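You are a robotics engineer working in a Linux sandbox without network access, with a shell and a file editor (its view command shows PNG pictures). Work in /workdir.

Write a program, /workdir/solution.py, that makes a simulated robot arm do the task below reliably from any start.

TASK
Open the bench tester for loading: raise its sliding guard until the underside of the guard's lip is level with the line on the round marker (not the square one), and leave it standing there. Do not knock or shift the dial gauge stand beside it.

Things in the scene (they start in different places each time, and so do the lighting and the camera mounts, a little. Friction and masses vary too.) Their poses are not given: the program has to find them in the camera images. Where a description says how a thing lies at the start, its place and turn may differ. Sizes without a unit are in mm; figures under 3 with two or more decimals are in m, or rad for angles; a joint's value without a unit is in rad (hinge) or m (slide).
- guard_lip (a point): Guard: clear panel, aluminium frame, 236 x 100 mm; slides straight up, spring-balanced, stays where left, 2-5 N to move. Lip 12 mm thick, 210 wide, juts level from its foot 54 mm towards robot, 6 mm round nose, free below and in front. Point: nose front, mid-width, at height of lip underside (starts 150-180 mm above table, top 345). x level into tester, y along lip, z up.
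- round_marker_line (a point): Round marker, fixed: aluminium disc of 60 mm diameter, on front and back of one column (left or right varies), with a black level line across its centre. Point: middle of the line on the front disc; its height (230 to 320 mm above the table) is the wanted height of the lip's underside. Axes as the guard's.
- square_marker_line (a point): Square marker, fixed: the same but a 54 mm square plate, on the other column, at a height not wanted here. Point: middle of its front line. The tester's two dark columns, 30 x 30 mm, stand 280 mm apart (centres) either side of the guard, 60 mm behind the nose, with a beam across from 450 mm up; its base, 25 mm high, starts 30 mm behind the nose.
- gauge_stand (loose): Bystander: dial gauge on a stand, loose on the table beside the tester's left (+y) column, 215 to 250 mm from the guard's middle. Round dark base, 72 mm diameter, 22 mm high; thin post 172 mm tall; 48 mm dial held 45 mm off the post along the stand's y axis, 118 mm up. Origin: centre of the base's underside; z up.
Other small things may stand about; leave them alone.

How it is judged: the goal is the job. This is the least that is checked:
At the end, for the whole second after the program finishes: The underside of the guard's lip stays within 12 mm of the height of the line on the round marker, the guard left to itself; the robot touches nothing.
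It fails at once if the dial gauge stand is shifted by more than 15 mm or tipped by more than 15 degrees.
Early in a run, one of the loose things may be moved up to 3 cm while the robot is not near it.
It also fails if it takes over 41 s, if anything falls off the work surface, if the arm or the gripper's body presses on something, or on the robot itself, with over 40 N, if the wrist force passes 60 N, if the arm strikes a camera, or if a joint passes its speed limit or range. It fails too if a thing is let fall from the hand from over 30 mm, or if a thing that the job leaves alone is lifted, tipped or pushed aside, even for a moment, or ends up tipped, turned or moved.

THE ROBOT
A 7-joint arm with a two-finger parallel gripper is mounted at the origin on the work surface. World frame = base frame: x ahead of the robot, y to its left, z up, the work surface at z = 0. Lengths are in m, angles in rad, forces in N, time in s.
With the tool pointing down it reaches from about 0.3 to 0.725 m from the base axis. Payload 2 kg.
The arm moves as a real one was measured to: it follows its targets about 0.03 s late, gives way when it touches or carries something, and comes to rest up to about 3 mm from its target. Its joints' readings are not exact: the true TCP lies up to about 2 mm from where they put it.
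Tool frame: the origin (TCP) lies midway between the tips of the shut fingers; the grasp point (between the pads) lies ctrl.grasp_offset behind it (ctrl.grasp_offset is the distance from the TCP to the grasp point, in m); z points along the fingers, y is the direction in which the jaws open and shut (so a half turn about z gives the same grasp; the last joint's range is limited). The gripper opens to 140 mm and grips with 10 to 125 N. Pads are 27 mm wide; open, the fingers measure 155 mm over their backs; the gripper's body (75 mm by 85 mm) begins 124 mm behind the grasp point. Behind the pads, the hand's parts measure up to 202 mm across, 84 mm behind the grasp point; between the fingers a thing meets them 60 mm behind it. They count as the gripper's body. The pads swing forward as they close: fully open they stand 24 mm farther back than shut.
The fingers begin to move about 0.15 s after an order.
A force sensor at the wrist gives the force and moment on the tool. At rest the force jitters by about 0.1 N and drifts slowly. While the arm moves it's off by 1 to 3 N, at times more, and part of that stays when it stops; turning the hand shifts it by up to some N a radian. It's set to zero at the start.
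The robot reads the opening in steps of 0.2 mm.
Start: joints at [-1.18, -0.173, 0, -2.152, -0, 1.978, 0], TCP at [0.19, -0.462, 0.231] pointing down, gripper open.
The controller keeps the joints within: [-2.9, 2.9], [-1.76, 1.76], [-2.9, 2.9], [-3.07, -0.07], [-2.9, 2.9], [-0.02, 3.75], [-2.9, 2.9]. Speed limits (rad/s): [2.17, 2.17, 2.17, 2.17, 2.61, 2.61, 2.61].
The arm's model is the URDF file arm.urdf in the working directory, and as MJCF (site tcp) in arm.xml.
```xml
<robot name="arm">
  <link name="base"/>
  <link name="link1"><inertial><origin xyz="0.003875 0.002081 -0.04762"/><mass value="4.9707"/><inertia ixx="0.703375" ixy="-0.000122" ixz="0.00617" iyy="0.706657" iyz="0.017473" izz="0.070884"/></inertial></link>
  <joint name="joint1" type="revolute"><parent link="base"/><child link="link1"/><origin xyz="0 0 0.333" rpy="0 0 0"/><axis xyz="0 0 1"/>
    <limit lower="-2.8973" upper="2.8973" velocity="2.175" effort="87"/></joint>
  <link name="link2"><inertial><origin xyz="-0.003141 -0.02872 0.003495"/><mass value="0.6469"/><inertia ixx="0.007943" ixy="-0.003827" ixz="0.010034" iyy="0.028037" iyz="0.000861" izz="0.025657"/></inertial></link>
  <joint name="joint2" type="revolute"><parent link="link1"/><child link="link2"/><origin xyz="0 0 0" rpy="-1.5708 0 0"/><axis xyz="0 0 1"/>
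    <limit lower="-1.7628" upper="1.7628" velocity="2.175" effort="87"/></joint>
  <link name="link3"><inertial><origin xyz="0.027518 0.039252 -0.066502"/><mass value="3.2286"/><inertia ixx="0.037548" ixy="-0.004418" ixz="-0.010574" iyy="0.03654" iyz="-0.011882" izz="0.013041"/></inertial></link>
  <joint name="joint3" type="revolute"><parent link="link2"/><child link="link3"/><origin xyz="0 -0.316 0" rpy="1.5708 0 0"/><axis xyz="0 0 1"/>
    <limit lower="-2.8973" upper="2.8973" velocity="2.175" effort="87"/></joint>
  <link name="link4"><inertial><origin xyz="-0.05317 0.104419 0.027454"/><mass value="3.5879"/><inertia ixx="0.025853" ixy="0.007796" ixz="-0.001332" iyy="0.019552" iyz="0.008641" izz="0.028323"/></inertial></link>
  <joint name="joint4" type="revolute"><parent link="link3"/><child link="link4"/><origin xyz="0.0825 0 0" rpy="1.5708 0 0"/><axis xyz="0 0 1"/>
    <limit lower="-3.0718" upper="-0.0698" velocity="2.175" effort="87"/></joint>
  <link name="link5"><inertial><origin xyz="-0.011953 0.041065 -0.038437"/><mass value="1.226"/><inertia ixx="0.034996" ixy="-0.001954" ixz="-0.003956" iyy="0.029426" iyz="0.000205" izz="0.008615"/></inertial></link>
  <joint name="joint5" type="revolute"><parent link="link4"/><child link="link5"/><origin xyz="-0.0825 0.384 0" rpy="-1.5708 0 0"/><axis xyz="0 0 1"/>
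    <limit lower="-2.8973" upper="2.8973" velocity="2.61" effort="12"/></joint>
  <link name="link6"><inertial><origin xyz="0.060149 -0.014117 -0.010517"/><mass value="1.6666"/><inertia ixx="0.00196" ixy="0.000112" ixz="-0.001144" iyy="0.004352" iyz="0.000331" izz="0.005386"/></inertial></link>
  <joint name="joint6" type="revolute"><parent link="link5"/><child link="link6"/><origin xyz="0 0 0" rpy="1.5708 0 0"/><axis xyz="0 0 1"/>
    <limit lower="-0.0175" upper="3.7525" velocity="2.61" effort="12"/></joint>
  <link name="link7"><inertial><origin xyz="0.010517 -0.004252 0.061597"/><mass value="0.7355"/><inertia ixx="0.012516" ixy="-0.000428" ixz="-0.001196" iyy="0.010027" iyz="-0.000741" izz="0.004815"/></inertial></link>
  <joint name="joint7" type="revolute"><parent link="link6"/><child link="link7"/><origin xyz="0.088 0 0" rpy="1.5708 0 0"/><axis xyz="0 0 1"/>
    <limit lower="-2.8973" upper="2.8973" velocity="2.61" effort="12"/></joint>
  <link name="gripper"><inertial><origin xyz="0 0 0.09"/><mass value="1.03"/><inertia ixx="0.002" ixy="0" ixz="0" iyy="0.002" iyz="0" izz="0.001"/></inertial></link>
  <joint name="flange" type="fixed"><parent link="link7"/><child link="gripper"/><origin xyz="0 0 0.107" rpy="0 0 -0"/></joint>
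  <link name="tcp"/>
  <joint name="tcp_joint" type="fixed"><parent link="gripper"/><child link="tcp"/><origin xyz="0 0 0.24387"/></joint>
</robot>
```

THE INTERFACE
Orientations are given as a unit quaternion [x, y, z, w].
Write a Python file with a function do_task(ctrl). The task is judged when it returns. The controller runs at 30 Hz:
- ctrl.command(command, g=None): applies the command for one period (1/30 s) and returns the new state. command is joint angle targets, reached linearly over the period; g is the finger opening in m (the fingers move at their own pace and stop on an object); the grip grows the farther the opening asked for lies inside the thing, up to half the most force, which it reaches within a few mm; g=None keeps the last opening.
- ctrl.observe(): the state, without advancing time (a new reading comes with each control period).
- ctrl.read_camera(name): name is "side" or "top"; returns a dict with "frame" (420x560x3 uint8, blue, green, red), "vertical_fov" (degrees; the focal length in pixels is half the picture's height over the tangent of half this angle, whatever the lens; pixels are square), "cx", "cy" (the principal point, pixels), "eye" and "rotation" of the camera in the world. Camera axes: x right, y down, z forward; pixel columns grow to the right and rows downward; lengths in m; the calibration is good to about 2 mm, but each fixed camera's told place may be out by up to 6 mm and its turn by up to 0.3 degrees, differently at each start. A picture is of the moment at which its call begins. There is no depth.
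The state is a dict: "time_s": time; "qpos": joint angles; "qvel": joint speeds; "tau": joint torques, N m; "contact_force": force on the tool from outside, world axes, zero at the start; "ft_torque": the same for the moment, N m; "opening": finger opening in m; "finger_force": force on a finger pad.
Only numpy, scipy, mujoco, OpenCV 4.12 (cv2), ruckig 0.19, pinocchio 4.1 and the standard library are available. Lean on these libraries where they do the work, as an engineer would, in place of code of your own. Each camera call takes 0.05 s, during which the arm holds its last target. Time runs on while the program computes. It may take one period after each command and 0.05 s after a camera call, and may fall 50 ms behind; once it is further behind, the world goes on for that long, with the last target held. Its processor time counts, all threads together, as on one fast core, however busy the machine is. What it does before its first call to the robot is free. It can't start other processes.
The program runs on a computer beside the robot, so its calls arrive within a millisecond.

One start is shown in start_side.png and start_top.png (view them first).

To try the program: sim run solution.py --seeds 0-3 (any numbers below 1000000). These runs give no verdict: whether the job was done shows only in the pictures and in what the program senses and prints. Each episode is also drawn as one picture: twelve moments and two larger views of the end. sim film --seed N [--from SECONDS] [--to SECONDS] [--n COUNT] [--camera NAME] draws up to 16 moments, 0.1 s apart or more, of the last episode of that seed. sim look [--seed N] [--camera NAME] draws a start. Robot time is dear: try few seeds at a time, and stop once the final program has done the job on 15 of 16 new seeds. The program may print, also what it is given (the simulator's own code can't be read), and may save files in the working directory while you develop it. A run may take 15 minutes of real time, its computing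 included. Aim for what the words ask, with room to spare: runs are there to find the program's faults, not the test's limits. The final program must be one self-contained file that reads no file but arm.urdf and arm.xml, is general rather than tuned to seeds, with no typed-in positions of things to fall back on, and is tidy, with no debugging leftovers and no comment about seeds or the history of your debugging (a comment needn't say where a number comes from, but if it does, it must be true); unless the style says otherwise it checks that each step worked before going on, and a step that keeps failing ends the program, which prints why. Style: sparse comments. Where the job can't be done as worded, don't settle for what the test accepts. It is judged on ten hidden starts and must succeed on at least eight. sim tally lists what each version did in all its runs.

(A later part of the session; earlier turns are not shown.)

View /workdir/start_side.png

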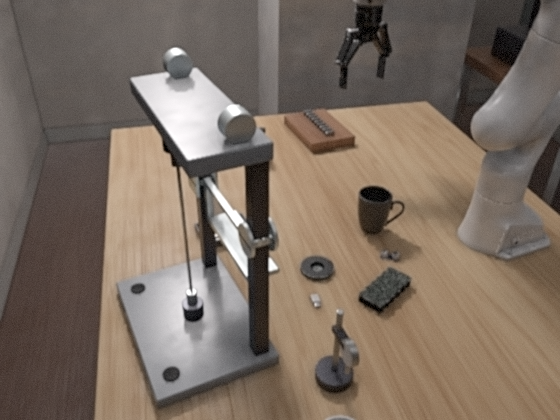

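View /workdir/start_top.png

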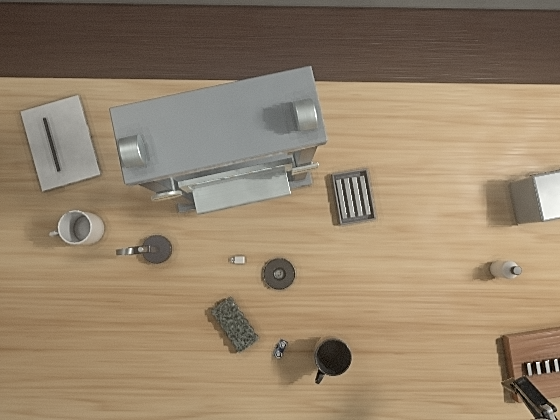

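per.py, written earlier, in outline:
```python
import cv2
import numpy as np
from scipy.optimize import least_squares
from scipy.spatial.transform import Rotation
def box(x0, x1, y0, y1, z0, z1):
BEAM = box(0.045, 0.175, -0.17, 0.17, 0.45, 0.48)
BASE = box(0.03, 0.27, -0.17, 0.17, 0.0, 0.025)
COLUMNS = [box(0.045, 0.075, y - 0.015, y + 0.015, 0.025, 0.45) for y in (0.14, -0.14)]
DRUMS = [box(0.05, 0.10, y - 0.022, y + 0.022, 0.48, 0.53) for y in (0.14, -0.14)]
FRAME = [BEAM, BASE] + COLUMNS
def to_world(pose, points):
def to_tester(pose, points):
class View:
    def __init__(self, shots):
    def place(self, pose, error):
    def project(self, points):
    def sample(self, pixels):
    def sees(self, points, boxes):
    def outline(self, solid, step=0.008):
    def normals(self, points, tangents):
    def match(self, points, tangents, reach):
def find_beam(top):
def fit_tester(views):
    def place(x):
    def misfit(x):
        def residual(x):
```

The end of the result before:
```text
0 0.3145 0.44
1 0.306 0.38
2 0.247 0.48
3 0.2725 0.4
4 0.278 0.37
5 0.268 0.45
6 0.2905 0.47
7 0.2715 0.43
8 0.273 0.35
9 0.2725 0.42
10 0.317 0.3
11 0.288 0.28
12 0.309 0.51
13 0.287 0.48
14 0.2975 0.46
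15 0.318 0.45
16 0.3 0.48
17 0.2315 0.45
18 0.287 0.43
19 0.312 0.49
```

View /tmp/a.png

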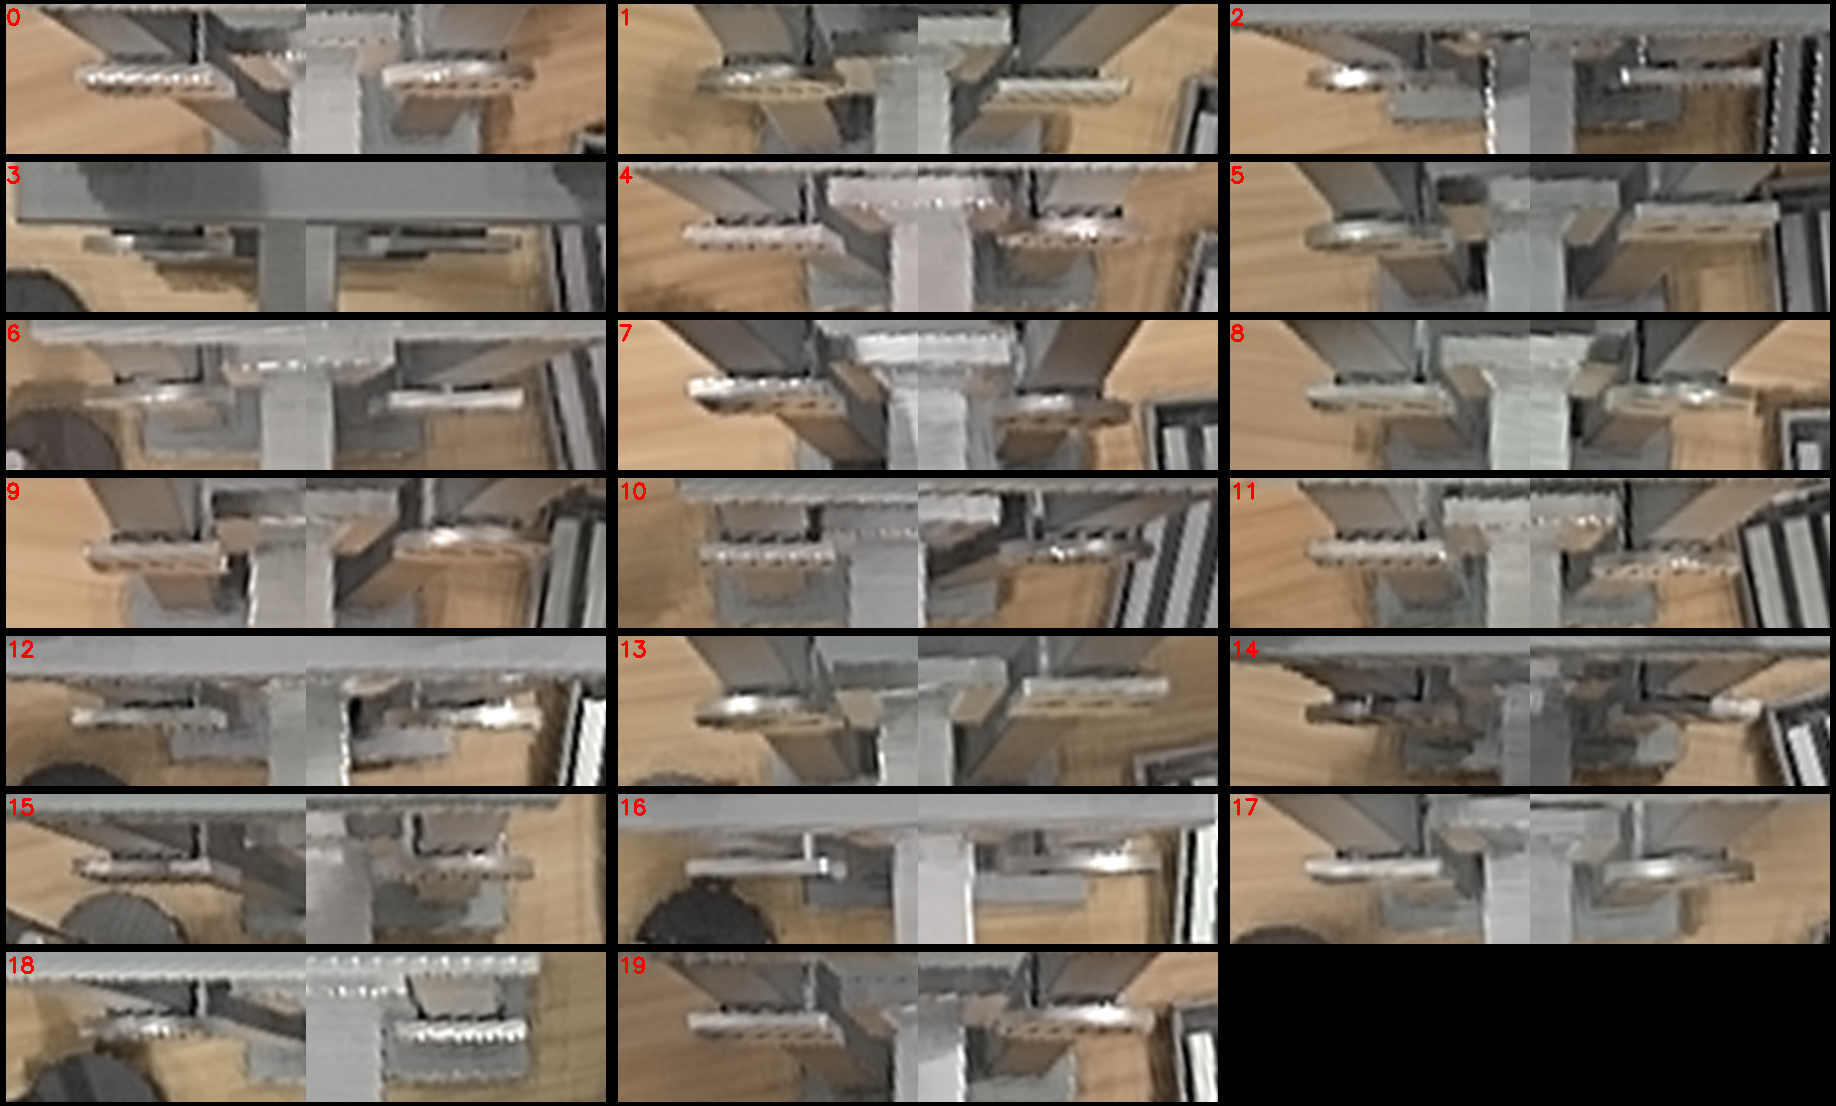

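```bash
cd /workdir; cat > ik.py <<'E'
import numpy as np,pinocchio as pin,itertools
from scipy.spatial.transform import Rotation as R
from scipy.optimize import least_squares
np.set_printoptions(suppress=True,linewidth=200,precision=2)
m=pin.buildModelFromUrdf('arm.urdf');d=m.createData();F=m.getFrameId('tcp')
lo,hi=m.lowerPositionLimit,m.upperPositionLimit
def rot(yaw,p,flip): return (R.from_euler('ZY',[yaw,np.pi/2+p])*R.from_euler('z',np.pi*flip)).as_matrix()
def err(q,P,Rm):
    pin.framesForwardKinematics(m,d,q);T=d.oMf[F];return np.r_[T.translation-P,pin.log3(T.rotation@Rm.T)*.3]
def ik(P,Rm,q0,ref):
    return least_squares(lambda q:np.r_[err(q,P,Rm)*1000,(q-ref),.3/(q-lo+.02),.3/(hi-q+.02)],np.clip(q0,lo+.05,hi-.05),bounds=(lo,hi)).x
if __name__=='__main__':
  rng=np.random.default_rng(0);qs=np.array([-1.18,-.173,0,-2.152,0,1.978,0])
  for P in ([.47,-.03,.14],[.58,0,.14],[.66,.15,.14],[.5,-.25,.2]):
   for yaw in (.5,.8):
    print(P,yaw);S=[]
    for i in range(16):
        fl=i%2;Rm=rot(yaw,.42,fl);q=ik(P,Rm,rng.uniform(lo,hi)*.5+qs*.5,qs)
        if np.linalg.norm(err(q,P,Rm))<1e-3 and not any(np.abs(q-s).max()<.1 for s in S):
            S.append(q);print('  ',fl,q,'elbow',d.oMi[4].translation,'wrist',d.oMi[6].translation,round(np.linalg.norm(q-qs),2))
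E
python3 ik.py
```

```text
[0.47, -0.03, 0.14] 0.5
   0 [-0.52 -0.29 -0.07 -2.96  1.8   2.18  0.5 ] elbow [-0.01  0.    0.66] wrist [ 0.2  -0.13  0.35] 2.15
   1 [-0.7  -0.29  0.11 -2.96  1.81  2.13 -2.63] elbow [-0.    0.01  0.66] wrist [ 0.2  -0.13  0.35] 3.34
   0 [ 0.87 -1.14 -1.95 -2.66 -2.54  3.34 -2.37] elbow [-0.13 -0.28  0.44] wrist [ 0.2  -0.25  0.23] 4.81
   1 [-2.26  1.01  1.05 -2.84 -1.75  3.41 -0.11] elbow [-0.13 -0.27  0.47] wrist [ 0.15 -0.19  0.2 ] 3.05
   1 [ 0.72 -1.15 -1.38 -2.95  1.38  3.19 -2.67] elbow [-0.16 -0.25  0.48] wrist [ 0.2  -0.13  0.35] 4.2
   0 [ 1.63  0.49 -2.19 -2.98  1.92  1.81  0.6 ] elbow [0.06 0.11 0.63] wrist [ 0.19 -0.13  0.35] 4.23
   1 [ 0.87 -1.05 -2.08 -2.82 -1.85  3.38 -0.03] elbow [-0.13 -0.27  0.46] wrist [ 0.16 -0.2   0.2 ] 3.88
[0.47, -0.03, 0.14] 0.8
   0 [-0.93 -0.07  0.21 -2.72  1.42  1.95  0.53] elbow [ 0.05 -0.04  0.65] wrist [ 0.24 -0.21  0.35] 1.65
   1 [-0.9  -0.07  0.18 -2.72  1.42  1.95 -2.61] elbow [ 0.05 -0.04  0.65] wrist [ 0.24 -0.21  0.35] 3.05
   1 [ 0.69 -1.31 -1.79 -2.83 -0.47  2.73 -1.38] elbow [-0.19 -0.26  0.4 ] wrist [ 0.18 -0.2   0.27] 3.34
   1 [-2.45  1.34  1.34 -2.82 -0.54  2.71 -1.34] elbow [-0.19 -0.26  0.39] wrist [ 0.18 -0.21  0.26] 2.96
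[0.58, 0, 0.14] 0.5
   0 [-0.73 -0.05  0.41 -2.69  2.06  2.27  0.49] elbow [ 0.07 -0.02  0.65] wrist [ 0.31 -0.1   0.35] 2.29
   1 [-0.84 -0.05  0.52 -2.69  2.06  2.26 -2.65] elbow [ 0.07 -0.01  0.65] wrist [ 0.31 -0.1   0.35] 3.47
   1 [ 1.27 -1.09 -1.86 -2.84 -0.33  3.55 -1.16] elbow [-0.01 -0.3   0.46] wrist [ 0.25 -0.09  0.25] 3.83
   1 [-1.83  1.01  1.2  -2.82 -0.58  3.57 -0.92] elbow [ 0.   -0.29  0.48] wrist [ 0.25 -0.1   0.23] 2.73
   1 [-1.87  1.07  1.5  -2.45  2.54  3.14  2.46] elbow [-0.   -0.29  0.48] wrist [ 0.35 -0.19  0.35] 4.27
   0 [ 1.22 -1.3  -1.9  -2.46 -2.51  3.14 -2.28] elbow [-0.03 -0.32  0.39] wrist [ 0.31 -0.22  0.23] 4.85
[0.58, 0, 0.14] 0.8
   0 [-0.85  0.12  0.38 -2.49  1.58  2.12  0.59] elbow [ 0.1  -0.07  0.64] wrist [ 0.34 -0.17  0.35] 1.82
   1 [-1.71  1.4   1.45 -2.06  2.68  3.65  1.99] elbow [ 0.04 -0.32  0.38] wrist [ 0.42 -0.28  0.32] 4.34
   1 [ 1.15 -1.31 -1.82 -2.61 -0.48  2.95 -1.24] elbow [-0.05 -0.32  0.39] wrist [ 0.29 -0.18  0.26] 3.6
   1 [-0.85  0.12  0.38 -2.49  1.58  2.12 -2.55] elbow [ 0.1  -0.07  0.64] wrist [ 0.34 -0.17  0.35] 3.08
   1 [ 1.53 -1.09 -2.04 -2.06 -2.64  3.65  1.07] elbow [ 0.06 -0.3   0.45] wrist [ 0.4  -0.3   0.24] 4.83
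[0.66, 0.15, 0.14] 0.5
   0 [-1.68 -0.47  1.8  -2.51  2.51  2.24  0.74] elbow [0.1  0.15 0.61] wrist [0.37 0.06 0.34] 3.26
   1 [ 0.56  0.13 -0.46 -2.46  2.5   2.46 -2.73] elbow [0.12 0.03 0.64] wrist [0.39 0.04 0.36] 4.17
   0 [-0.47  0.14  0.56 -2.44  2.52  2.53  0.28] elbow [ 0.12 -0.01  0.64] wrist [0.4  0.03 0.36] 2.79
[0.66, 0.15, 0.14] 0.8
   0 [-0.62  0.24  0.58 -2.35  1.91  2.41  0.55] elbow [ 0.14 -0.05  0.62] wrist [ 0.43 -0.03  0.35] 2.24
   1 [-1.32  1.23  1.43 -2.05  2.49  3.33  2.43] elbow [ 0.15 -0.27  0.43] wrist [ 0.5  -0.1   0.34] 4.24
   1 [-0.43  0.22  0.38 -2.35  1.93  2.37 -2.58] elbow [ 0.14 -0.03  0.62] wrist [ 0.42 -0.03  0.35] 3.38
   0 [-1.99 -0.57  1.88 -2.41  2.14  1.88  0.79] elbow [0.15 0.14 0.59] wrist [ 0.41 -0.02  0.34] 3.11
   0 [-1.32  1.2   1.15 -2.08 -2.33  3.32 -2.31] elbow [ 0.15 -0.28  0.42] wrist [ 0.47 -0.14  0.23] 3.97
   1 [ 1.97 -0.5  -1.97 -2.32  1.83  2.68 -2.7 ] elbow [ 0.14 -0.13  0.6 ] wrist [ 0.43 -0.03  0.36] 5.01
   1 [-1.36  1.12  1.13 -2.43 -0.91  3.39 -0.58] elbow [ 0.14 -0.28  0.44] wrist [ 0.38 -0.07  0.22] 2.49
   0 [ 1.82 -1.2  -1.99 -2.08 -2.36  3.32 -2.27] elbow [ 0.15 -0.28  0.42] wrist [ 0.47 -0.14  0.23] 5.16
[0.5, -0.25, 0.2] 0.5
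   0 [ 0.64 -0.53 -1.58 -2.46  0.96  2.36  0.93] elbow [-0.08 -0.16  0.61] wrist [ 0.2  -0.33  0.39] 2.82
   1 [ 0.62 -1.24 -1.62 -2.54 -0.18  2.64 -1.42] elbow [-0.2  -0.24  0.43] wrist [ 0.17 -0.33  0.33] 3.11
   1 [-1.11  0.03  0.1  -2.42  1.34  1.93 -2.4 ] elbow [ 0.05 -0.08  0.65] wrist [ 0.21 -0.34  0.4 ] 2.77
   0 [-1.1   0.03  0.09 -2.42  1.34  1.93  0.74] elbow [ 0.05 -0.08  0.65] wrist [ 0.21 -0.34  0.4 ] 1.57
[0.5, -0.25, 0.2] 0.8
   0 [-1.17  0.26  0.15 -2.11  1.07  1.73  0.77] elbow [ 0.07 -0.14  0.62] wrist [ 0.25 -0.42  0.4 ] 1.42
   1 [ 0.83 -1.28 -1.66 -2.19 -0.16  2.22 -1.56] elbow [-0.15 -0.28  0.42] wrist [ 0.21 -0.42  0.34] 3.24
   1 [-1.33  0.27  0.32 -2.11  1.04  1.76 -2.36] elbow [ 0.06 -0.15  0.62] wrist [ 0.25 -0.42  0.4 ] 2.65
```

```bash
cd /workdir; cat > mot.py <<'E'
import numpy as np
import pinocchio as pin
from ruckig import InputParameter, Ruckig, Trajectory
from scipy.spatial.transform import Rotation
from per import to_world,to_tester
DT = 1 / 30
HEADING, PITCH = np.radians(45), np.radians(20)
HAND = Rotation.from_euler("ZY", [HEADING, np.pi / 2 + PITCH]).as_matrix()
CORNER = np.array([-0.0135, -0.0075, 0.0])
POSTURE = np.array([-0.9, 0.05, 0.25, -2.5, 1.5, 2.05, 0.55])
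class Failure(Exception): pass
def profile(start, goal, speed, accel):
    n = len(start)
    job, path = InputParameter(n), Trajectory(n)
    job.current_position, job.target_position = list(start), list(goal)
    job.max_velocity, job.max_acceleration, job.max_jerk = [speed] * n, [accel] * n, [8 * accel] * n
    Ruckig(n).calculate(job, path)
    return [np.array(path.at_time(min(t, path.duration))[0]) for t in np.arange(DT, path.duration + DT, DT)]

class Arm:
    def __init__(self, ctrl, model, pose):
        self.ctrl, self.model, self.data, self.pose = ctrl, model, model.createData(), pose
        self.tcp = model.getFrameId("tcp")
        self.turn = Rotation.from_euler("z", pose[2]).as_matrix()
        self.state = ctrl.observe()
        self.q = np.array(self.state["qpos"])
        self.aim, self.trim = None, np.zeros(3)
        self.log=[]

    def solve(self, corner, q, rounds=3):
        axes = self.turn @ HAND
        goal = to_world(self.pose, corner) - axes @ CORNER
        for _ in range(rounds):
            jac = pin.computeFrameJacobian(self.model, self.data, q, self.tcp, pin.LOCAL_WORLD_ALIGNED)
            now = pin.updateFramePlacement(self.model, self.data, self.tcp)
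            error = np.r_[goal - now.translation, pin.log3(axes @ now.rotation.T)]
            pull = 0.3 * (POSTURE - q)
            step = pull + np.linalg.pinv(jac) @ (error - jac @ pull)
            q = q + step / max(1, 4 * abs(step).max())
        return q

    def corner(self):
        pin.framesForwardKinematics(self.model, self.data, np.array(self.state["qpos"]))
        return to_tester(self.pose, self.data.oMf[self.tcp].act(CORNER))

    def force(self):
        return self.state["contact_force"] @ self.turn

    def send(self, q):
        self.q = q
        self.state = self.ctrl.command(q, 0.0)
        self.log.append(np.r_[self.state['time_s'],self.aim if self.aim is not None else np.zeros(3),self.corner(),self.force(),self.trim])

    def swing(self, corner):
        for q in profile(self.q, self.solve(corner, POSTURE, 40), 1.0, 2.0):
            self.send(q)
        self.aim = np.array(corner, float)

    def track(self, aim, free=1):
        late = self.aim
        self.aim = aim
        self.send(self.solve(aim + self.trim, self.q))
        self.trim = np.clip(self.trim + 0.15 * free * (late - self.corner()), -0.006, 0.006)

    def hold(self, n):
        for _ in range(n): self.track(self.aim)

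    def line(self, goal, speed=0.15):
        start, span = self.aim, goal - self.aim
        length = np.linalg.norm(span)
        for s in profile([0], [length], speed, 0.5):
            self.track(start + span * s / length)

    def feel(self, direction, reach, speed, thr=5):
        direction=np.array(direction,float)
        self.hold(6)
        zero=self.force(); start=self.aim
        for s in profile([0],[reach],speed,0.2):
            self.track(start+direction*s,1-abs(direction))
            if -(self.force()-zero)@direction>thr: return self.corner()
E
cat > exp.py <<'E'
import sys; sys.path.insert(0,'/workdir')
from per import *
from mot import *
def do_task(ctrl):
    model=pin.buildModelFromUrdf('arm.urdf')
    V=[View([ctrl.read_camera(n) for _ in range(3)]) for n in('side','top')]
    x,a,b=fit_tester(V); print(x[:3],a,b,ctrl.observe()['time_s'])
    arm=Arm(ctrl,model,x[:3])
    try:
        arm.swing([-.06,-.19,.22]); arm.line(np.array([.025,-.14,.18]))
        c=arm.feel([1,0,0],.035,.015); print('col',c)
        if c is None: return
        arm.line(np.array([c[0]-.002,-.14,.18]))
        u=arm.feel([0,0,1],.125,.03); print('under',u)
        if u is not None:
            arm.line(u-[0,0,.006]); arm.line(u+[0,-.045,-.006]);arm.line(u+[0,-.045,.003])
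            s=arm.feel([0,1,0],.045,.02); print('side',s)
        arm.line(arm.aim-[.01,.01,0]);arm.line(arm.aim-[.06,0,0])
        arm.line(np.array([-.03,-.03,.12]));arm.line(np.array([.025,0,.12]))
        arm.hold(6);arm.line(np.array([.025,0,.25]),.05);arm.hold(10)
        arm.line(arm.aim-[0,0,.015]);arm.line(arm.aim-[.08,.08,0])
        import pickle
        pickle.dump((V,{n:[ctrl.read_camera(n) for _ in range(3)] for n in('side','top')}),open('/workdir/after.pkl','wb'))
    finally: np.save('/workdir/log.npy',arm.log)
E
sim run exp.py --seeds 0; python3 -c "
import numpy as np
np.set_printoptions(suppress=True,linewidth=200,precision=1,threshold=99999)
L=np.load('log.npy');L[:,1:7]*=1000;L[:,10:]*=1000;print(L[60::3])"
```

```text
seed 0: ran (24.02 s, 0.32 s of it while the program computed)
  peaks (forces smoothed over 0.04 s; joint_speed as a share of its limit): {'wrist_N': 10.13, 'joint_speed': 0.39}
  printed:
    [ 0.62142434  0.04873699 -0.24290643] 398 478 0.6167
    col [ 0.04485845 -0.14015415  0.1799114 ]
    under [ 0.0419345  -0.14003286  0.25484292]
    side [ 0.04187322 -0.14586322  0.25644803]
seed 0 drawn, picture: /workdir/pics/film_21_0.png
1 run
[[   2.6    0.     0.     0.   -59.  -200.4  221.9    0.6   -0.3    0.2    0.     0.     0. ]
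 [   2.8    0.     0.     0.   -61.9 -189.8  217.4   -0.2    1.8   -1.7    0.     0.     0. ]
 [   2.9  -60.  -190.   220.   -61.  -188.2  218.2    0.4   -1.1    0.6    0.     0.     0. ]
 [   3.   -58.7 -189.3  219.4  -59.8 -189.7  219.5    0.6   -0.7    0.7    0.3   -0.5    0.6]
 [   3.   -53.9 -186.4  217.1  -58.1 -188.7  219.8   -0.7   -1.9    1.8    0.7   -0.4    0.4]
 [   3.1  -45.1 -181.2  213.   -50.7 -183.7  216.2   -0.6   -1.1    0.7    1.7    0.1   -0.5]
 [   3.2  -33.5 -174.4  207.5  -37.9 -175.2  209.1    0.5   -0.8    1.1    2.5    0.    -0.9]
 [   3.4  -21.6 -167.4  201.9  -24.5 -167.9  202.2    0.6   -1.7    0.5    2.4   -0.8   -0.5]
 [   3.5   -9.6 -160.3  196.3  -13.  -162.9  197.7   -0.2   -1.1    1.4    1.9   -1.3    0.1]
 [   3.5    2.4 -153.3  190.6   -1.9 -156.4  193.4    0.8   -1.9   -0.2    1.8   -1.     0. ]
 [   3.6   13.4 -146.8  185.5    9.8 -148.1  187.2   -0.3   -0.5   -0.2    2.    -0.9   -0.3]
 [   3.8   20.9 -142.4  181.9   19.8 -142.3  181.5    1.2    0.3   -0.5    1.9   -1.3   -0.1]
 [   3.9   24.4 -140.3  180.3   24.9 -141.2  179.6    1.5   -0.4    0.1    1.4   -1.7    0.5]
 [   4.    25.  -140.   180.    25.7 -141.6  180.2    0.2   -0.4    0.5    0.9   -1.3    0.8]
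 [   4.    25.  -140.   180.    25.7 -141.3  180.3    0.3   -0.7    0.5    0.6   -0.6    0.6]
 [   4.2   25.  -140.   180.    25.3 -140.5  180.     0.1   -0.5    0.4    0.4   -0.1    0.5]
 [   4.2   25.1 -140.   180.    25.  -140.2  180.     0.3   -0.4    0.5    0.3    0.     0.6]
 [   4.3   26.1 -140.   180.    25.1 -140.2  180.1    0.4   -0.8    0.4    0.3    0.1    0.6]
 [   4.5   27.5 -140.   180.    25.6 -139.9  180.3    0.2   -0.2   -0.     0.3    0.2    0.5]
 [   4.5   29.  -140.   180.    27.1 -139.9  181.     0.5    0.1    0.6    0.3    0.1    0.2]
 [   4.7   30.5 -140.   180.    28.7 -139.8  180.5    0.5   -0.4    0.4    0.3    0.1   -0.2]
 [   4.8   32.  -140.   180.    30.2 -140.   179.7    0.2   -1.2    0.7    0.3    0.    -0.2]
 [   4.8   33.5 -140.   180.    31.8 -140.2  179.9    0.5   -1.1    0.1    0.3    0.    -0.1]
 [   5.    35.  -140.   180.    33.2 -140.1  180.3    0.4   -0.3    0.5    0.3    0.1   -0.1]
 [   5.    36.5 -140.   180.    34.6 -139.8  180.1    0.1   -0.7    0.5    0.3    0.1   -0.2]
 [   5.2   38.  -140.   180.    36.2 -140.   179.9   -0.6   -1.    -0.2    0.3    0.    -0.2]
 [   5.2   39.5 -140.   180.    37.8 -140.2  180.     0.3   -1.6    0.7    0.3    0.    -0.2]
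 [   5.3   41.  -140.   180.    39.2 -140.   180.1    0.3   -0.2    1.     0.3    0.1   -0.2]
 [   5.5   42.5 -140.   180.    40.7 -139.9  180.1    0.1   -0.7    0.7    0.3    0.1   -0.2]
 [   5.5   44.  -140.   180.    42.2 -140.   180.     0.3   -0.5    1.1    0.3    0.1   -0.2]
 [   5.7   45.5 -140.   180.    43.8 -140.1  180.    -0.3   -0.6    0.8    0.3    0.1   -0.2]
 [   5.8   47.  -140.   180.    44.8 -140.1  179.8   -4.3   -2.3    2.5    0.3    0.1   -0.2]
 [   5.8   48.  -140.   180.    44.9 -140.2  179.9   -5.6   -2.2    2.1    0.3    0.2   -0.1]
 [   6.    46.6 -140.   180.    44.9 -140.2  179.9   -6.    -2.3    2.5    1.7    0.2   -0.1]
 [   6.    43.8 -140.   180.    44.8 -140.1  179.8   -5.2   -2.5    3.4    2.5    0.3   -0. ]
 [   6.2   42.9 -140.   180.    44.5 -140.   179.8   -2.2   -1.8    2.1    2.1    0.4    0.1]
 [   6.2   42.9 -140.   180.    44.3 -140.   179.7   -0.2   -0.8    0.9    1.4    0.4    0.2]
 [   6.3   42.9 -140.   180.    43.9 -139.8  179.3    0.3   -0.5    0.7    0.8    0.3    0.3]
 [   6.5   42.9 -140.   180.1   43.5 -139.8  179.4    0.2   -0.4    0.3    0.4    0.2    0.6]
 [   6.5   42.9 -140.   181.2   43.3 -139.8  180.1   -0.    -1.     0.3    0.2    0.1    0.6]
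 [   6.7   42.9 -140.   183.9   43.5 -140.1  182.1    0.8   -0.6   -0.1   -0.1    0.1    0.6]
 [   6.8   42.9 -140.   186.9   43.8 -140.7  185.7    0.5   -0.7    0.7   -0.4    0.2    0.6]
 [   6.8   42.9 -140.   189.9   43.4 -140.8  189.     1.    -0.6    1.    -0.8    0.5    0.6]
 [   7.    42.9 -140.   192.9   42.9 -140.3  191.7   -0.    -0.5    0.8   -0.9    0.8    0.6]
 [   7.    42.9 -140.   195.9   43.  -140.1  194.7    0.5   -1.     0.7   -1.     0.9    0.6]
 [   7.2   42.9 -140.   198.9   43.1 -140.2  197.7    0.4   -0.1    1.    -1.1    0.9    0.6]
 [   7.2   42.9 -140.   201.9   43.  -140.1  200.8    0.1   -0.4   -0.3   -1.1    1.     0.6]
 [   7.3   42.9 -140.   204.9   42.8 -140.   203.8    0.8   -0.4    0.9   -1.1    1.1    0.6]
 [   7.5   42.9 -140.   207.9   42.9 -140.1  206.8    0.2   -0.1    0.4   -1.1    1.1    0.6]
 [   7.5   42.9 -140.   210.9   42.9 -140.   209.8    0.7   -0.2    0.4   -1.2    1.1    0.6]
 [   7.7   42.9 -140.   213.9   42.9 -140.   212.8    0.    -0.9    0.2   -1.2    1.1    0.6]
 [   7.8   42.9 -140.   216.9   42.8 -140.   215.8   -0.2   -0.4    0.4   -1.2    1.1    0.6]
 [   7.8   42.9 -140.   219.9   42.9 -140.   218.8    0.6   -0.4    0.6   -1.2    1.1    0.6]
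 [   8.    42.9 -140.   222.9   42.9 -140.1  221.8    0.1   -0.4    0.6   -1.2    1.1    0.6]
 [   8.1   42.9 -140.   225.9   42.9 -139.9  224.8    0.2   -0.1   -0.1   -1.2    1.1    0.6]
 [   8.2   42.9 -140.   228.9   42.9 -139.9  227.8   -0.2   -0.9    0.4   -1.2    1.1    0.6]
 [   8.2   42.9 -140.   231.9   42.8 -139.9  230.7    0.5   -1.1    0.6   -1.2    1.1    0.6]
 [   8.3   42.9 -140.   234.9   42.9 -139.9  233.8   -0.1   -1.5    1.1   -1.2    1.     0.6]
 [   8.4   42.9 -140.   237.9   42.9 -139.8  236.7   -0.2   -0.7    0.8   -1.2    1.     0.6]
 [   8.6   42.9 -140.   240.9   42.9 -139.8  239.7    0.4   -0.7    0.1   -1.2    0.9    0.6]
 [   8.7   42.9 -140.   243.9   42.9 -139.8  242.7    0.6   -1.7   -0.2   -1.3    0.8    0.6]
 [   8.8   42.9 -140.   246.9   42.9 -139.6  245.6    0.8   -0.3    0.5   -1.3    0.7    0.6]
 [   8.8   42.9 -140.   249.9   42.9 -139.7  248.6   -0.2   -0.3   -0.2   -1.3    0.5    0.6]
 [   8.9   42.9 -140.   252.9   42.8 -139.9  251.6   -0.7   -1.3    0.2   -1.3    0.4    0.6]
 [   9.1   42.9 -140.   255.9   42.7 -140.   254.4    1.8   -0.6   -2.8   -1.3    0.4    0.6]
 [   9.2   42.9 -140.   258.9   42.1 -140.   254.7    2.8   -0.3   -4.2   -1.1    0.4    0.6]
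 [   9.2   42.8 -140.   259.7   41.8 -140.1  255.     3.2    0.2   -5.6   -0.7    0.4    1.3]
 [   9.3   42.6 -140.   257.    41.8 -140.1  254.9    3.1   -0.2   -5.2   -0.2    0.5    3.4]
 [   9.4   42.2 -140.   252.2   41.7 -140.1  254.4    1.2   -1.2   -0.8    0.2    0.5    4.3]
 [   9.6   42.  -140.   249.2   41.6 -139.4  253.5    0.6   -0.3    0.8    0.4    0.5    3.5]
 [   9.7   41.9 -140.   248.8   41.5 -139.3  250.     1.    -1.2    0.5    0.6    0.1    2. ]
 [   9.8   41.9 -140.7  248.8   41.5 -139.9  248.3    0.2   -0.9   -0.2    0.8   -0.2    1.9]
 [   9.8   41.9 -145.1  248.8   42.7 -142.5  249.7    0.6    0.4    1.2    0.9   -0.3    2. ]
 [   9.9   41.9 -154.3  248.8   42.6 -149.9  250.3   -0.1    1.2    0.4    0.5   -0.7    1.5]
 [  10.1   41.9 -166.3  248.8   41.9 -163.3  249.3   -0.4    1.    -0.     0.3   -0.8    1. ]
 [  10.2   41.9 -177.   248.8   42.  -176.8  248.7   -0.    -0.4   -0.7    0.3   -0.     0.9]
 [  10.2   41.9 -183.3  248.8   42.2 -183.6  248.8   -0.6   -1.7    0.6    0.2    1.2    0.9]
 [  10.3   41.9 -185.   248.8   42.2 -184.   248.9    0.6   -0.8    0.4    0.1    1.6    0.9]
 [  10.4   41.9 -185.   248.9   42.1 -183.9  248.8    0.3   -0.2    0.3    0.     1.2    0.9]
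 [  10.6   41.9 -185.   250.4   42.1 -183.9  249.     0.4   -0.3    0.3   -0.     0.7    0.9]
 [  10.7   41.9 -185.   254.4   42.6 -184.4  251.5    1.1   -0.9    0.2   -0.2    0.3    1.4]
 [  10.8   41.9 -185.   257.5   42.7 -185.   257.4    0.1   -1.5    1.5   -0.5    0.1    1.8]
 [  10.8   41.9 -185.   257.8   42.5 -185.1  260.5    0.3   -0.9    1.6   -0.9    0.1    1.1]
 [  10.9   41.9 -185.   257.8   41.4 -184.6  258.1    0.8   -0.7    0.    -1.     0.1    0.2]
 [  11.1   41.9 -185.   257.8   40.9 -184.5  256.5    0.6   -0.4   -0.1   -0.6   -0.1    0.4]
 [  11.2   41.9 -184.8  257.8   41.5 -184.9  257.3   -0.    -0.6    0.    -0.2   -0.2    0.9]
 [  11.2   41.9 -183.3  257.8   41.8 -184.7  257.9    0.1   -0.8    0.3   -0.1   -0.2    1.1]
 [  11.3   41.9 -181.3  257.8   41.7 -183.1  257.8   -0.2   -1.     0.6   -0.    -0.2    1. ]
 [  11.4   41.9 -179.3  257.8   41.8 -180.3  258.     0.4   -0.9   -0.3    0.1   -0.2    1. ]
 [  11.6   41.9 -177.3  257.8   41.8 -178.2  258.1    0.4   -0.4    0.4    0.1   -0.2    0.9]
 [  11.7   41.9 -175.3  257.8   41.8 -176.4  258.1    0.4   -0.6    1.1    0.2   -0.2    0.9]
 [  11.8   41.9 -173.3  257.8   41.8 -174.2  258.     0.8   -1.3    0.7    0.3   -0.2    0.8]
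 [  11.8   41.9 -171.3  257.8   41.9 -172.2  257.9    0.2   -1.1    0.8    0.3   -0.2    0.7]
 [  11.9   41.9 -169.3  257.8   42.  -170.3  257.9    1.3   -0.8    0.     0.3   -0.2    0.7]
 [  12.1   41.9 -167.3  257.8   41.9 -168.3  258.     0.1   -0.6   -0.1    0.3   -0.2    0.7]
 [  12.2   41.9 -165.3  257.8   41.9 -166.2  257.9    0.9   -0.7    0.4    0.3   -0.2    0.6]
 [  12.2   41.9 -163.3  257.8   42.  -164.2  257.8    0.3   -0.1    0.5    0.3   -0.2    0.6]
 [  12.3   41.9 -161.3  257.8   42.  -162.2  257.8    0.5   -0.2    0.3    0.3   -0.2    0.6]
 [  12.4   41.9 -159.3  257.8   41.9 -160.2  257.9   -0.4   -0.7    1.     0.3   -0.2    0.6]
 [  12.6   41.9 -157.3  257.8   41.9 -158.2  257.9    0.2   -0.2    1.     0.3   -0.2    0.6]
 [  12.7   41.9 -155.3  257.8   41.9 -156.2  257.8    0.4   -0.4    0.7    0.3   -0.2    0.6]
 [  12.8   41.9 -153.3  257.8   42.  -154.2  257.8   -0.2   -1.     1.     0.3   -0.2    0.6]
 [  12.8   41.9 -151.3  257.8   41.9 -152.4  257.7   -0.    -1.2    0.4    0.3   -0.2    0.6]
 [  12.9   41.9 -149.3  257.8   41.9 -151.   257.4    0.1   -2.     0.2    0.3   -0.2    0.8]
 [  13.1   41.9 -147.3  257.8   41.9 -149.8  257.1    0.2   -2.5   -0.3    0.3   -0.2    1. ]
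 [  13.2   41.9 -145.3  257.8   41.9 -148.6  256.9    0.3   -3.2   -0.8    0.3   -0.2    1.3]
 [  13.2   41.9 -143.3  257.8   41.9 -147.6  256.7   -0.3   -4.    -1.2    0.3   -0.2    1.8]
 [  13.3   41.9 -141.3  257.8   41.9 -146.7  256.5   -0.4   -5.    -1.5    0.3   -0.2    2.3]
 [  13.4   41.9 -140.1  257.8   41.9 -146.   256.5   -1.1   -5.2   -1.9    0.4   -0.2    2.9]
 [  13.6   41.8 -140.2  257.8   41.8 -145.9  256.5   -0.3   -5.7   -3.1    0.4    0.7    3.6]
 [  13.7   39.8 -142.1  257.8   41.6 -145.8  256.6    2.7   -5.4   -4.5    0.3    3.2    4.2]
 [  13.8   35.9 -146.1  257.8   39.3 -144.8  256.8    3.3   -2.4   -3.6   -0.2    4.7    4.7]
 [  13.8   32.7 -149.3  257.8   34.7 -144.6  258.6   -0.4   -0.5    0.    -1.1    4.1    5. ]
 [  13.9   31.9 -150.   257.8   31.  -146.8  262.7   -1.6   -0.9    1.9   -1.3    2.1    3.9]
 [  14.1   31.7 -150.1  257.8   30.4 -150.1  260.6   -0.5   -1.     0.8   -0.8    1.3    1.9]
 [  14.2   28.9 -150.1  257.8   29.9 -149.1  257.8    0.3    0.1    0.    -0.1    1.2    1.2]
 [  14.2   21.2 -150.1  257.8   27.1 -148.9  257.1    2.4   -0.6    0.2   -0.4    0.7    1.3]
 [  14.3    8.8 -150.1  257.8   15.7 -149.7  257.2    1.9   -0.3    0.3   -1.8    0.3    1.7]
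 [  14.4   -5.5 -150.1  257.8   -1.4 -150.8  258.4   -0.2   -0.5   -0.2   -2.4    0.3    1.8]
 [  14.6  -17.8 -150.1  257.8  -16.3 -150.1  259.    -0.2   -0.5    0.4   -1.8    0.7    1.4]
 [  14.7  -25.2 -150.1  257.8  -24.8 -149.1  258.2   -0.7   -0.7    0.7   -0.8    0.5    1. ]
 [  14.8  -27.9 -150.1  257.8  -27.6 -149.5  257.6   -0.3   -0.7    0.4   -0.4    0.1    1. ]
 [  14.8  -28.1 -150.   257.8  -27.9 -150.1  257.8    0.4   -1.     0.6   -0.4   -0.     1. ]
 [  14.9  -28.1 -149.   256.7  -28.  -150.   257.8    0.4   -0.8    0.6   -0.5    0.     1. ]
 [  15.1  -28.1 -145.   252.1  -29.2 -147.8  255.7   -0.1   -2.4    2.3   -0.4    0.3    0.7]
 [  15.2  -28.3 -137.8  243.8  -30.  -140.4  248.7   -1.3   -0.6    1.5    0.3    0.7   -0.2]
 [  15.2  -28.4 -128.3  232.9  -29.6 -130.2  235.7    0.4    0.3    0.3    1.     0.4   -0.7]
 [  15.3  -28.6 -118.4  221.6  -28.9 -120.1  223.5    1.1   -1.    -0.9    1.5   -0.3   -0. ]
 [  15.4  -28.7 -108.6  210.2  -28.5 -111.8  213.9    1.     0.1    1.6    1.5   -0.8    0.6]
 [  15.6  -28.9  -98.7  198.9  -29.  -102.3  203.5    0.3   -2.2    0.4    1.5   -0.7    0.4]
 [  15.7  -29.1  -88.9  187.6  -29.5  -91.6  191.4    1.8   -1.8    0.1    1.6   -0.7    0.2]
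 [  15.8  -29.2  -79.   176.3  -29.5  -81.8  179.6    2.    -0.7    0.3    1.8   -1.     0.3]
 [  15.8  -29.4  -69.2  165.   -29.7  -72.8  168.7    0.7   -0.5    0.4    1.9   -1.1    0.4]
 [  15.9  -29.5  -59.3  153.7  -30.1  -62.8  157.7    0.3   -0.1    0.4    2.2   -1.     0.4]
 [  16.1  -29.7  -49.5  142.4  -29.9  -52.5  146.4    0.8   -1.5    0.8    2.4   -1.     0.3]
 [  16.1  -29.8  -40.3  131.8  -29.7  -42.9  135.1    1.2   -0.1   -0.5    2.5   -1.1    0.2]
 [  16.2  -29.9  -33.8  124.4  -29.7  -35.4  125.6    0.9   -0.7   -0.3    2.4   -1.2    0.3]
 [  16.4  -30.   -30.6  120.7  -29.3  -31.6  120.9    0.4   -0.5   -0.2    2.3   -1.2    0.7]
 [  16.4  -30.   -30.   120.   -28.9  -31.   120.5    0.1   -0.7    0.4    1.9   -1.     0.8]
 [  16.6  -29.8  -29.9  120.   -28.9  -31.   120.5    0.1   -0.5    0.5    1.4   -0.5    0.6]
 [  16.6  -27.3  -28.5  120.   -28.6  -30.2  120.7   -0.3   -1.     0.4    1.    -0.1    0.3]
 [  16.8  -20.6  -24.9  120.   -24.8  -27.2  121.7   -1.5   -1.     0.9    1.3    0.4   -0.2]
 [  16.9   -9.6  -18.9  120.   -14.5  -21.   121.7    0.1   -1.2    1.3    1.9    0.6   -1. ]
 [  16.9    3.3  -11.8  120.    -0.4  -13.1  120.4    0.8   -1.3    0.3    2.     0.4   -1.6]
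 [  17.1   14.6   -5.7  120.    12.5   -6.5  119.2    1.9   -0.9    0.8    1.6   -0.1   -1.6]
 [  17.1   21.8   -1.7  120.    21.1   -2.4  119.3    0.5    0.2    1.2    1.    -0.5   -1.2]
 [  17.2   24.7   -0.1  120.    24.6   -0.6  119.7    0.4   -0.4    0.8    0.6   -0.5   -0.9]
 [  17.4   25.     0.   120.    25.    -0.5  119.6    0.5   -1.     0.     0.5   -0.4   -0.8]
 [  17.4   25.     0.   120.    24.9   -0.5  119.6    0.2   -0.7    0.6    0.5   -0.2   -0.6]
 [  17.6   25.     0.   120.    25.    -0.5  119.6    0.4   -0.7    0.2    0.5    0.    -0.4]
 [  17.6   25.     0.   120.7   24.9   -0.2  119.7    0.3   -0.8   -0.     0.5    0.2   -0.3]
 [  17.8   25.     0.   124.4   25.4    0.1  121.2   -0.3   -0.6   -0.8    0.5    0.3    0.1]
 [  17.9   25.     0.   129.4   26.9   -0.2  127.4    1.     0.2   -0.4    0.1    0.3    0.8]
 [  17.9   25.     0.   134.4   26.3    0.2  134.3   -0.     0.7    1.8   -0.8    0.4    0.6]
 [  18.1   25.     0.   139.4   24.6    0.8  138.6   -0.1   -0.4    0.9   -1.1    0.1   -0. ]
 [  18.1   25.     0.   144.4   24.8    0.2  142.2   -0.4   -0.7   -0.2   -0.8   -0.2   -0.2]
 [  18.2   25.     0.   149.4   25.7   -0.6  147.3   -0.3   -1.8   -0.3   -0.9   -0.1    0.1]
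 [  18.4   25.     0.   154.4   25.4   -0.2  153.     0.8   -0.6    1.    -1.2    0.1    0.1]
 [  18.4   25.     0.   159.4   24.6    0.6  158.2   -0.4   -0.5    0.7   -1.3    0.1   -0. ]
 [  18.6   25.     0.   164.4   24.7    0.2  162.9   -0.3   -0.4    1.    -1.1   -0.2   -0.2]
 [  18.6   25.     0.   169.4   25.2   -0.5  167.6   -0.    -0.3   -0.6   -1.1   -0.2   -0.2]
 [  18.8   25.     0.   174.4   24.8   -0.5  171.4    0.6   -1.1   -1.6   -1.2   -0.    -0.1]
 [  18.9   25.     0.   179.4   23.9   -0.5  174.     1.2    0.1   -5.3   -0.9    0.2    1. ]
 [  18.9   25.     0.   184.4   24.    -0.5  180.1   -0.1   -0.3   -4.9   -0.4    0.5    2.5]
 [  19.1   25.     0.   189.4   24.1   -0.4  187.    -0.9   -2.    -3.4    0.     0.6    3.4]
 [  19.1   25.     0.   194.4   24.1   -0.3  192.4   -1.6   -2.5   -3.2    0.4    0.8    3.6]
 [  19.2   25.     0.   199.4   24.1   -0.3  196.6   -3.1   -2.2   -3.8    0.8    1.     3.9]
 [  19.4   25.     0.   204.4   24.2   -0.3  201.3   -2.9   -2.7   -5.4    1.2    1.1    4.4]
 [  19.4   25.     0.   209.4   24.2   -0.2  206.8   -4.4   -2.    -3.8    1.6    1.2    5. ]
 [  19.6   25.     0.   214.4   24.3   -0.2  212.5   -4.1   -2.8   -4.4    1.9    1.3    5.3]
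 [  19.6   25.     0.   219.4   24.2   -0.1  217.3   -5.    -2.2   -3.7    2.2    1.4    5.4]
 [  19.8   25.     0.   224.4   24.3   -0.1  221.9   -6.1   -3.3   -4.     2.6    1.5    5.7]
 [  19.9   25.     0.   229.4   24.3   -0.1  226.9   -6.7   -3.6   -4.8    2.9    1.5    6. ]
 [  19.9   25.     0.   234.4   24.3   -0.1  232.    -7.    -3.9   -3.6    3.2    1.6    6. ]
 [  20.1   25.     0.   239.4   24.3   -0.1  236.7   -7.6   -3.7   -4.7    3.5    1.6    6. ]
 [  20.1   25.     0.   244.4   24.3   -0.   241.3   -7.3   -4.    -3.5    3.8    1.7    6. ]
 [  20.2   25.     0.   248.7   24.4   -0.   245.9   -8.4   -3.6   -3.8    4.1    1.7    6. ]
 [  20.4   25.     0.   250.    24.4   -0.   249.1   -8.9   -4.    -2.7    4.4    1.7    6. ]
 [  20.4   25.     0.   250.    24.4   -0.   249.4   -8.    -3.8   -2.7    4.6    1.7    6. ]
 [  20.6   25.     0.   250.    24.4   -0.   249.4   -8.    -3.9   -2.9    4.9    1.7    6. ]
 [  20.6   25.     0.   250.    24.4   -0.   249.4   -8.    -3.7   -2.7    5.2    1.7    6. ]
 [  20.8   25.     0.   250.    24.5    0.   249.4   -8.4   -4.    -2.6    5.5    1.7    6. ]
 [  20.9   25.     0.   248.4   24.8    0.3  249.1   -7.1   -3.5   -1.8    5.7    1.7    6. ]
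 [  20.9   25.     0.   243.3   26.1    0.8  247.9   -3.2   -1.5    0.4    5.6    1.5    5.7]
 [  21.1   25.     0.   237.7   28.8    1.   244.2    0.6   -0.7    1.7    4.7    1.1    4. ]
 [  21.1   25.     0.   235.1   27.9    1.2  235.9    0.9    0.2   -0.3    3.     0.6    2.4]
 [  21.2   25.    -0.   235.    26.9    0.6  234.     0.7   -0.4   -0.1    1.9    0.1    2.7]
 [  21.4   23.9   -1.1  235.    26.9   -0.4  236.8    1.    -0.6    1.4    1.    -0.     2.7]
 [  21.4   19.6   -5.4  235.    23.5   -2.7  236.4    1.1    0.1    0.9   -0.1   -0.1    1.8]
 [  21.6   11.8  -13.2  235.    15.9   -9.8  234.3   -1.1    1.     0.4   -0.8   -0.5    1.6]
 [  21.6    1.6  -23.4  235.     6.   -21.7  234.7    0.     0.9    0.4   -1.3   -0.4    1.9]
 [  21.8   -9.   -34.   235.    -5.4  -32.5  235.9    0.     0.5    0.8   -1.6    0.5    1.9]
 [  21.9  -19.6  -44.6  235.   -16.8  -40.9  235.4    1.9    0.1    2.3   -1.5    1.1    1.5]
 [  21.9  -30.2  -55.2  235.   -26.9  -51.2  234.7    0.6    0.7    0.8   -1.2    0.9    1.5]
 [  22.1  -40.6  -65.6  235.   -36.8  -63.1  235.     0.3   -1.2    0.7   -1.2    0.8    1.6]
 [  22.1  -48.8  -73.8  235.   -46.7  -72.5  235.3   -0.2   -1.2   -0.4   -1.4    1.3    1.5]
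 [  22.2  -53.5  -78.5  235.   -53.6  -77.2  235.4   -1.2   -1.5    0.8   -1.1    1.6    1.4]
 [  22.4  -55.   -80.   235.   -55.6  -78.6  235.3    0.4   -0.2    0.4   -0.6    1.3    1.2]]
```

View /workdir/pics/film_21_0.png

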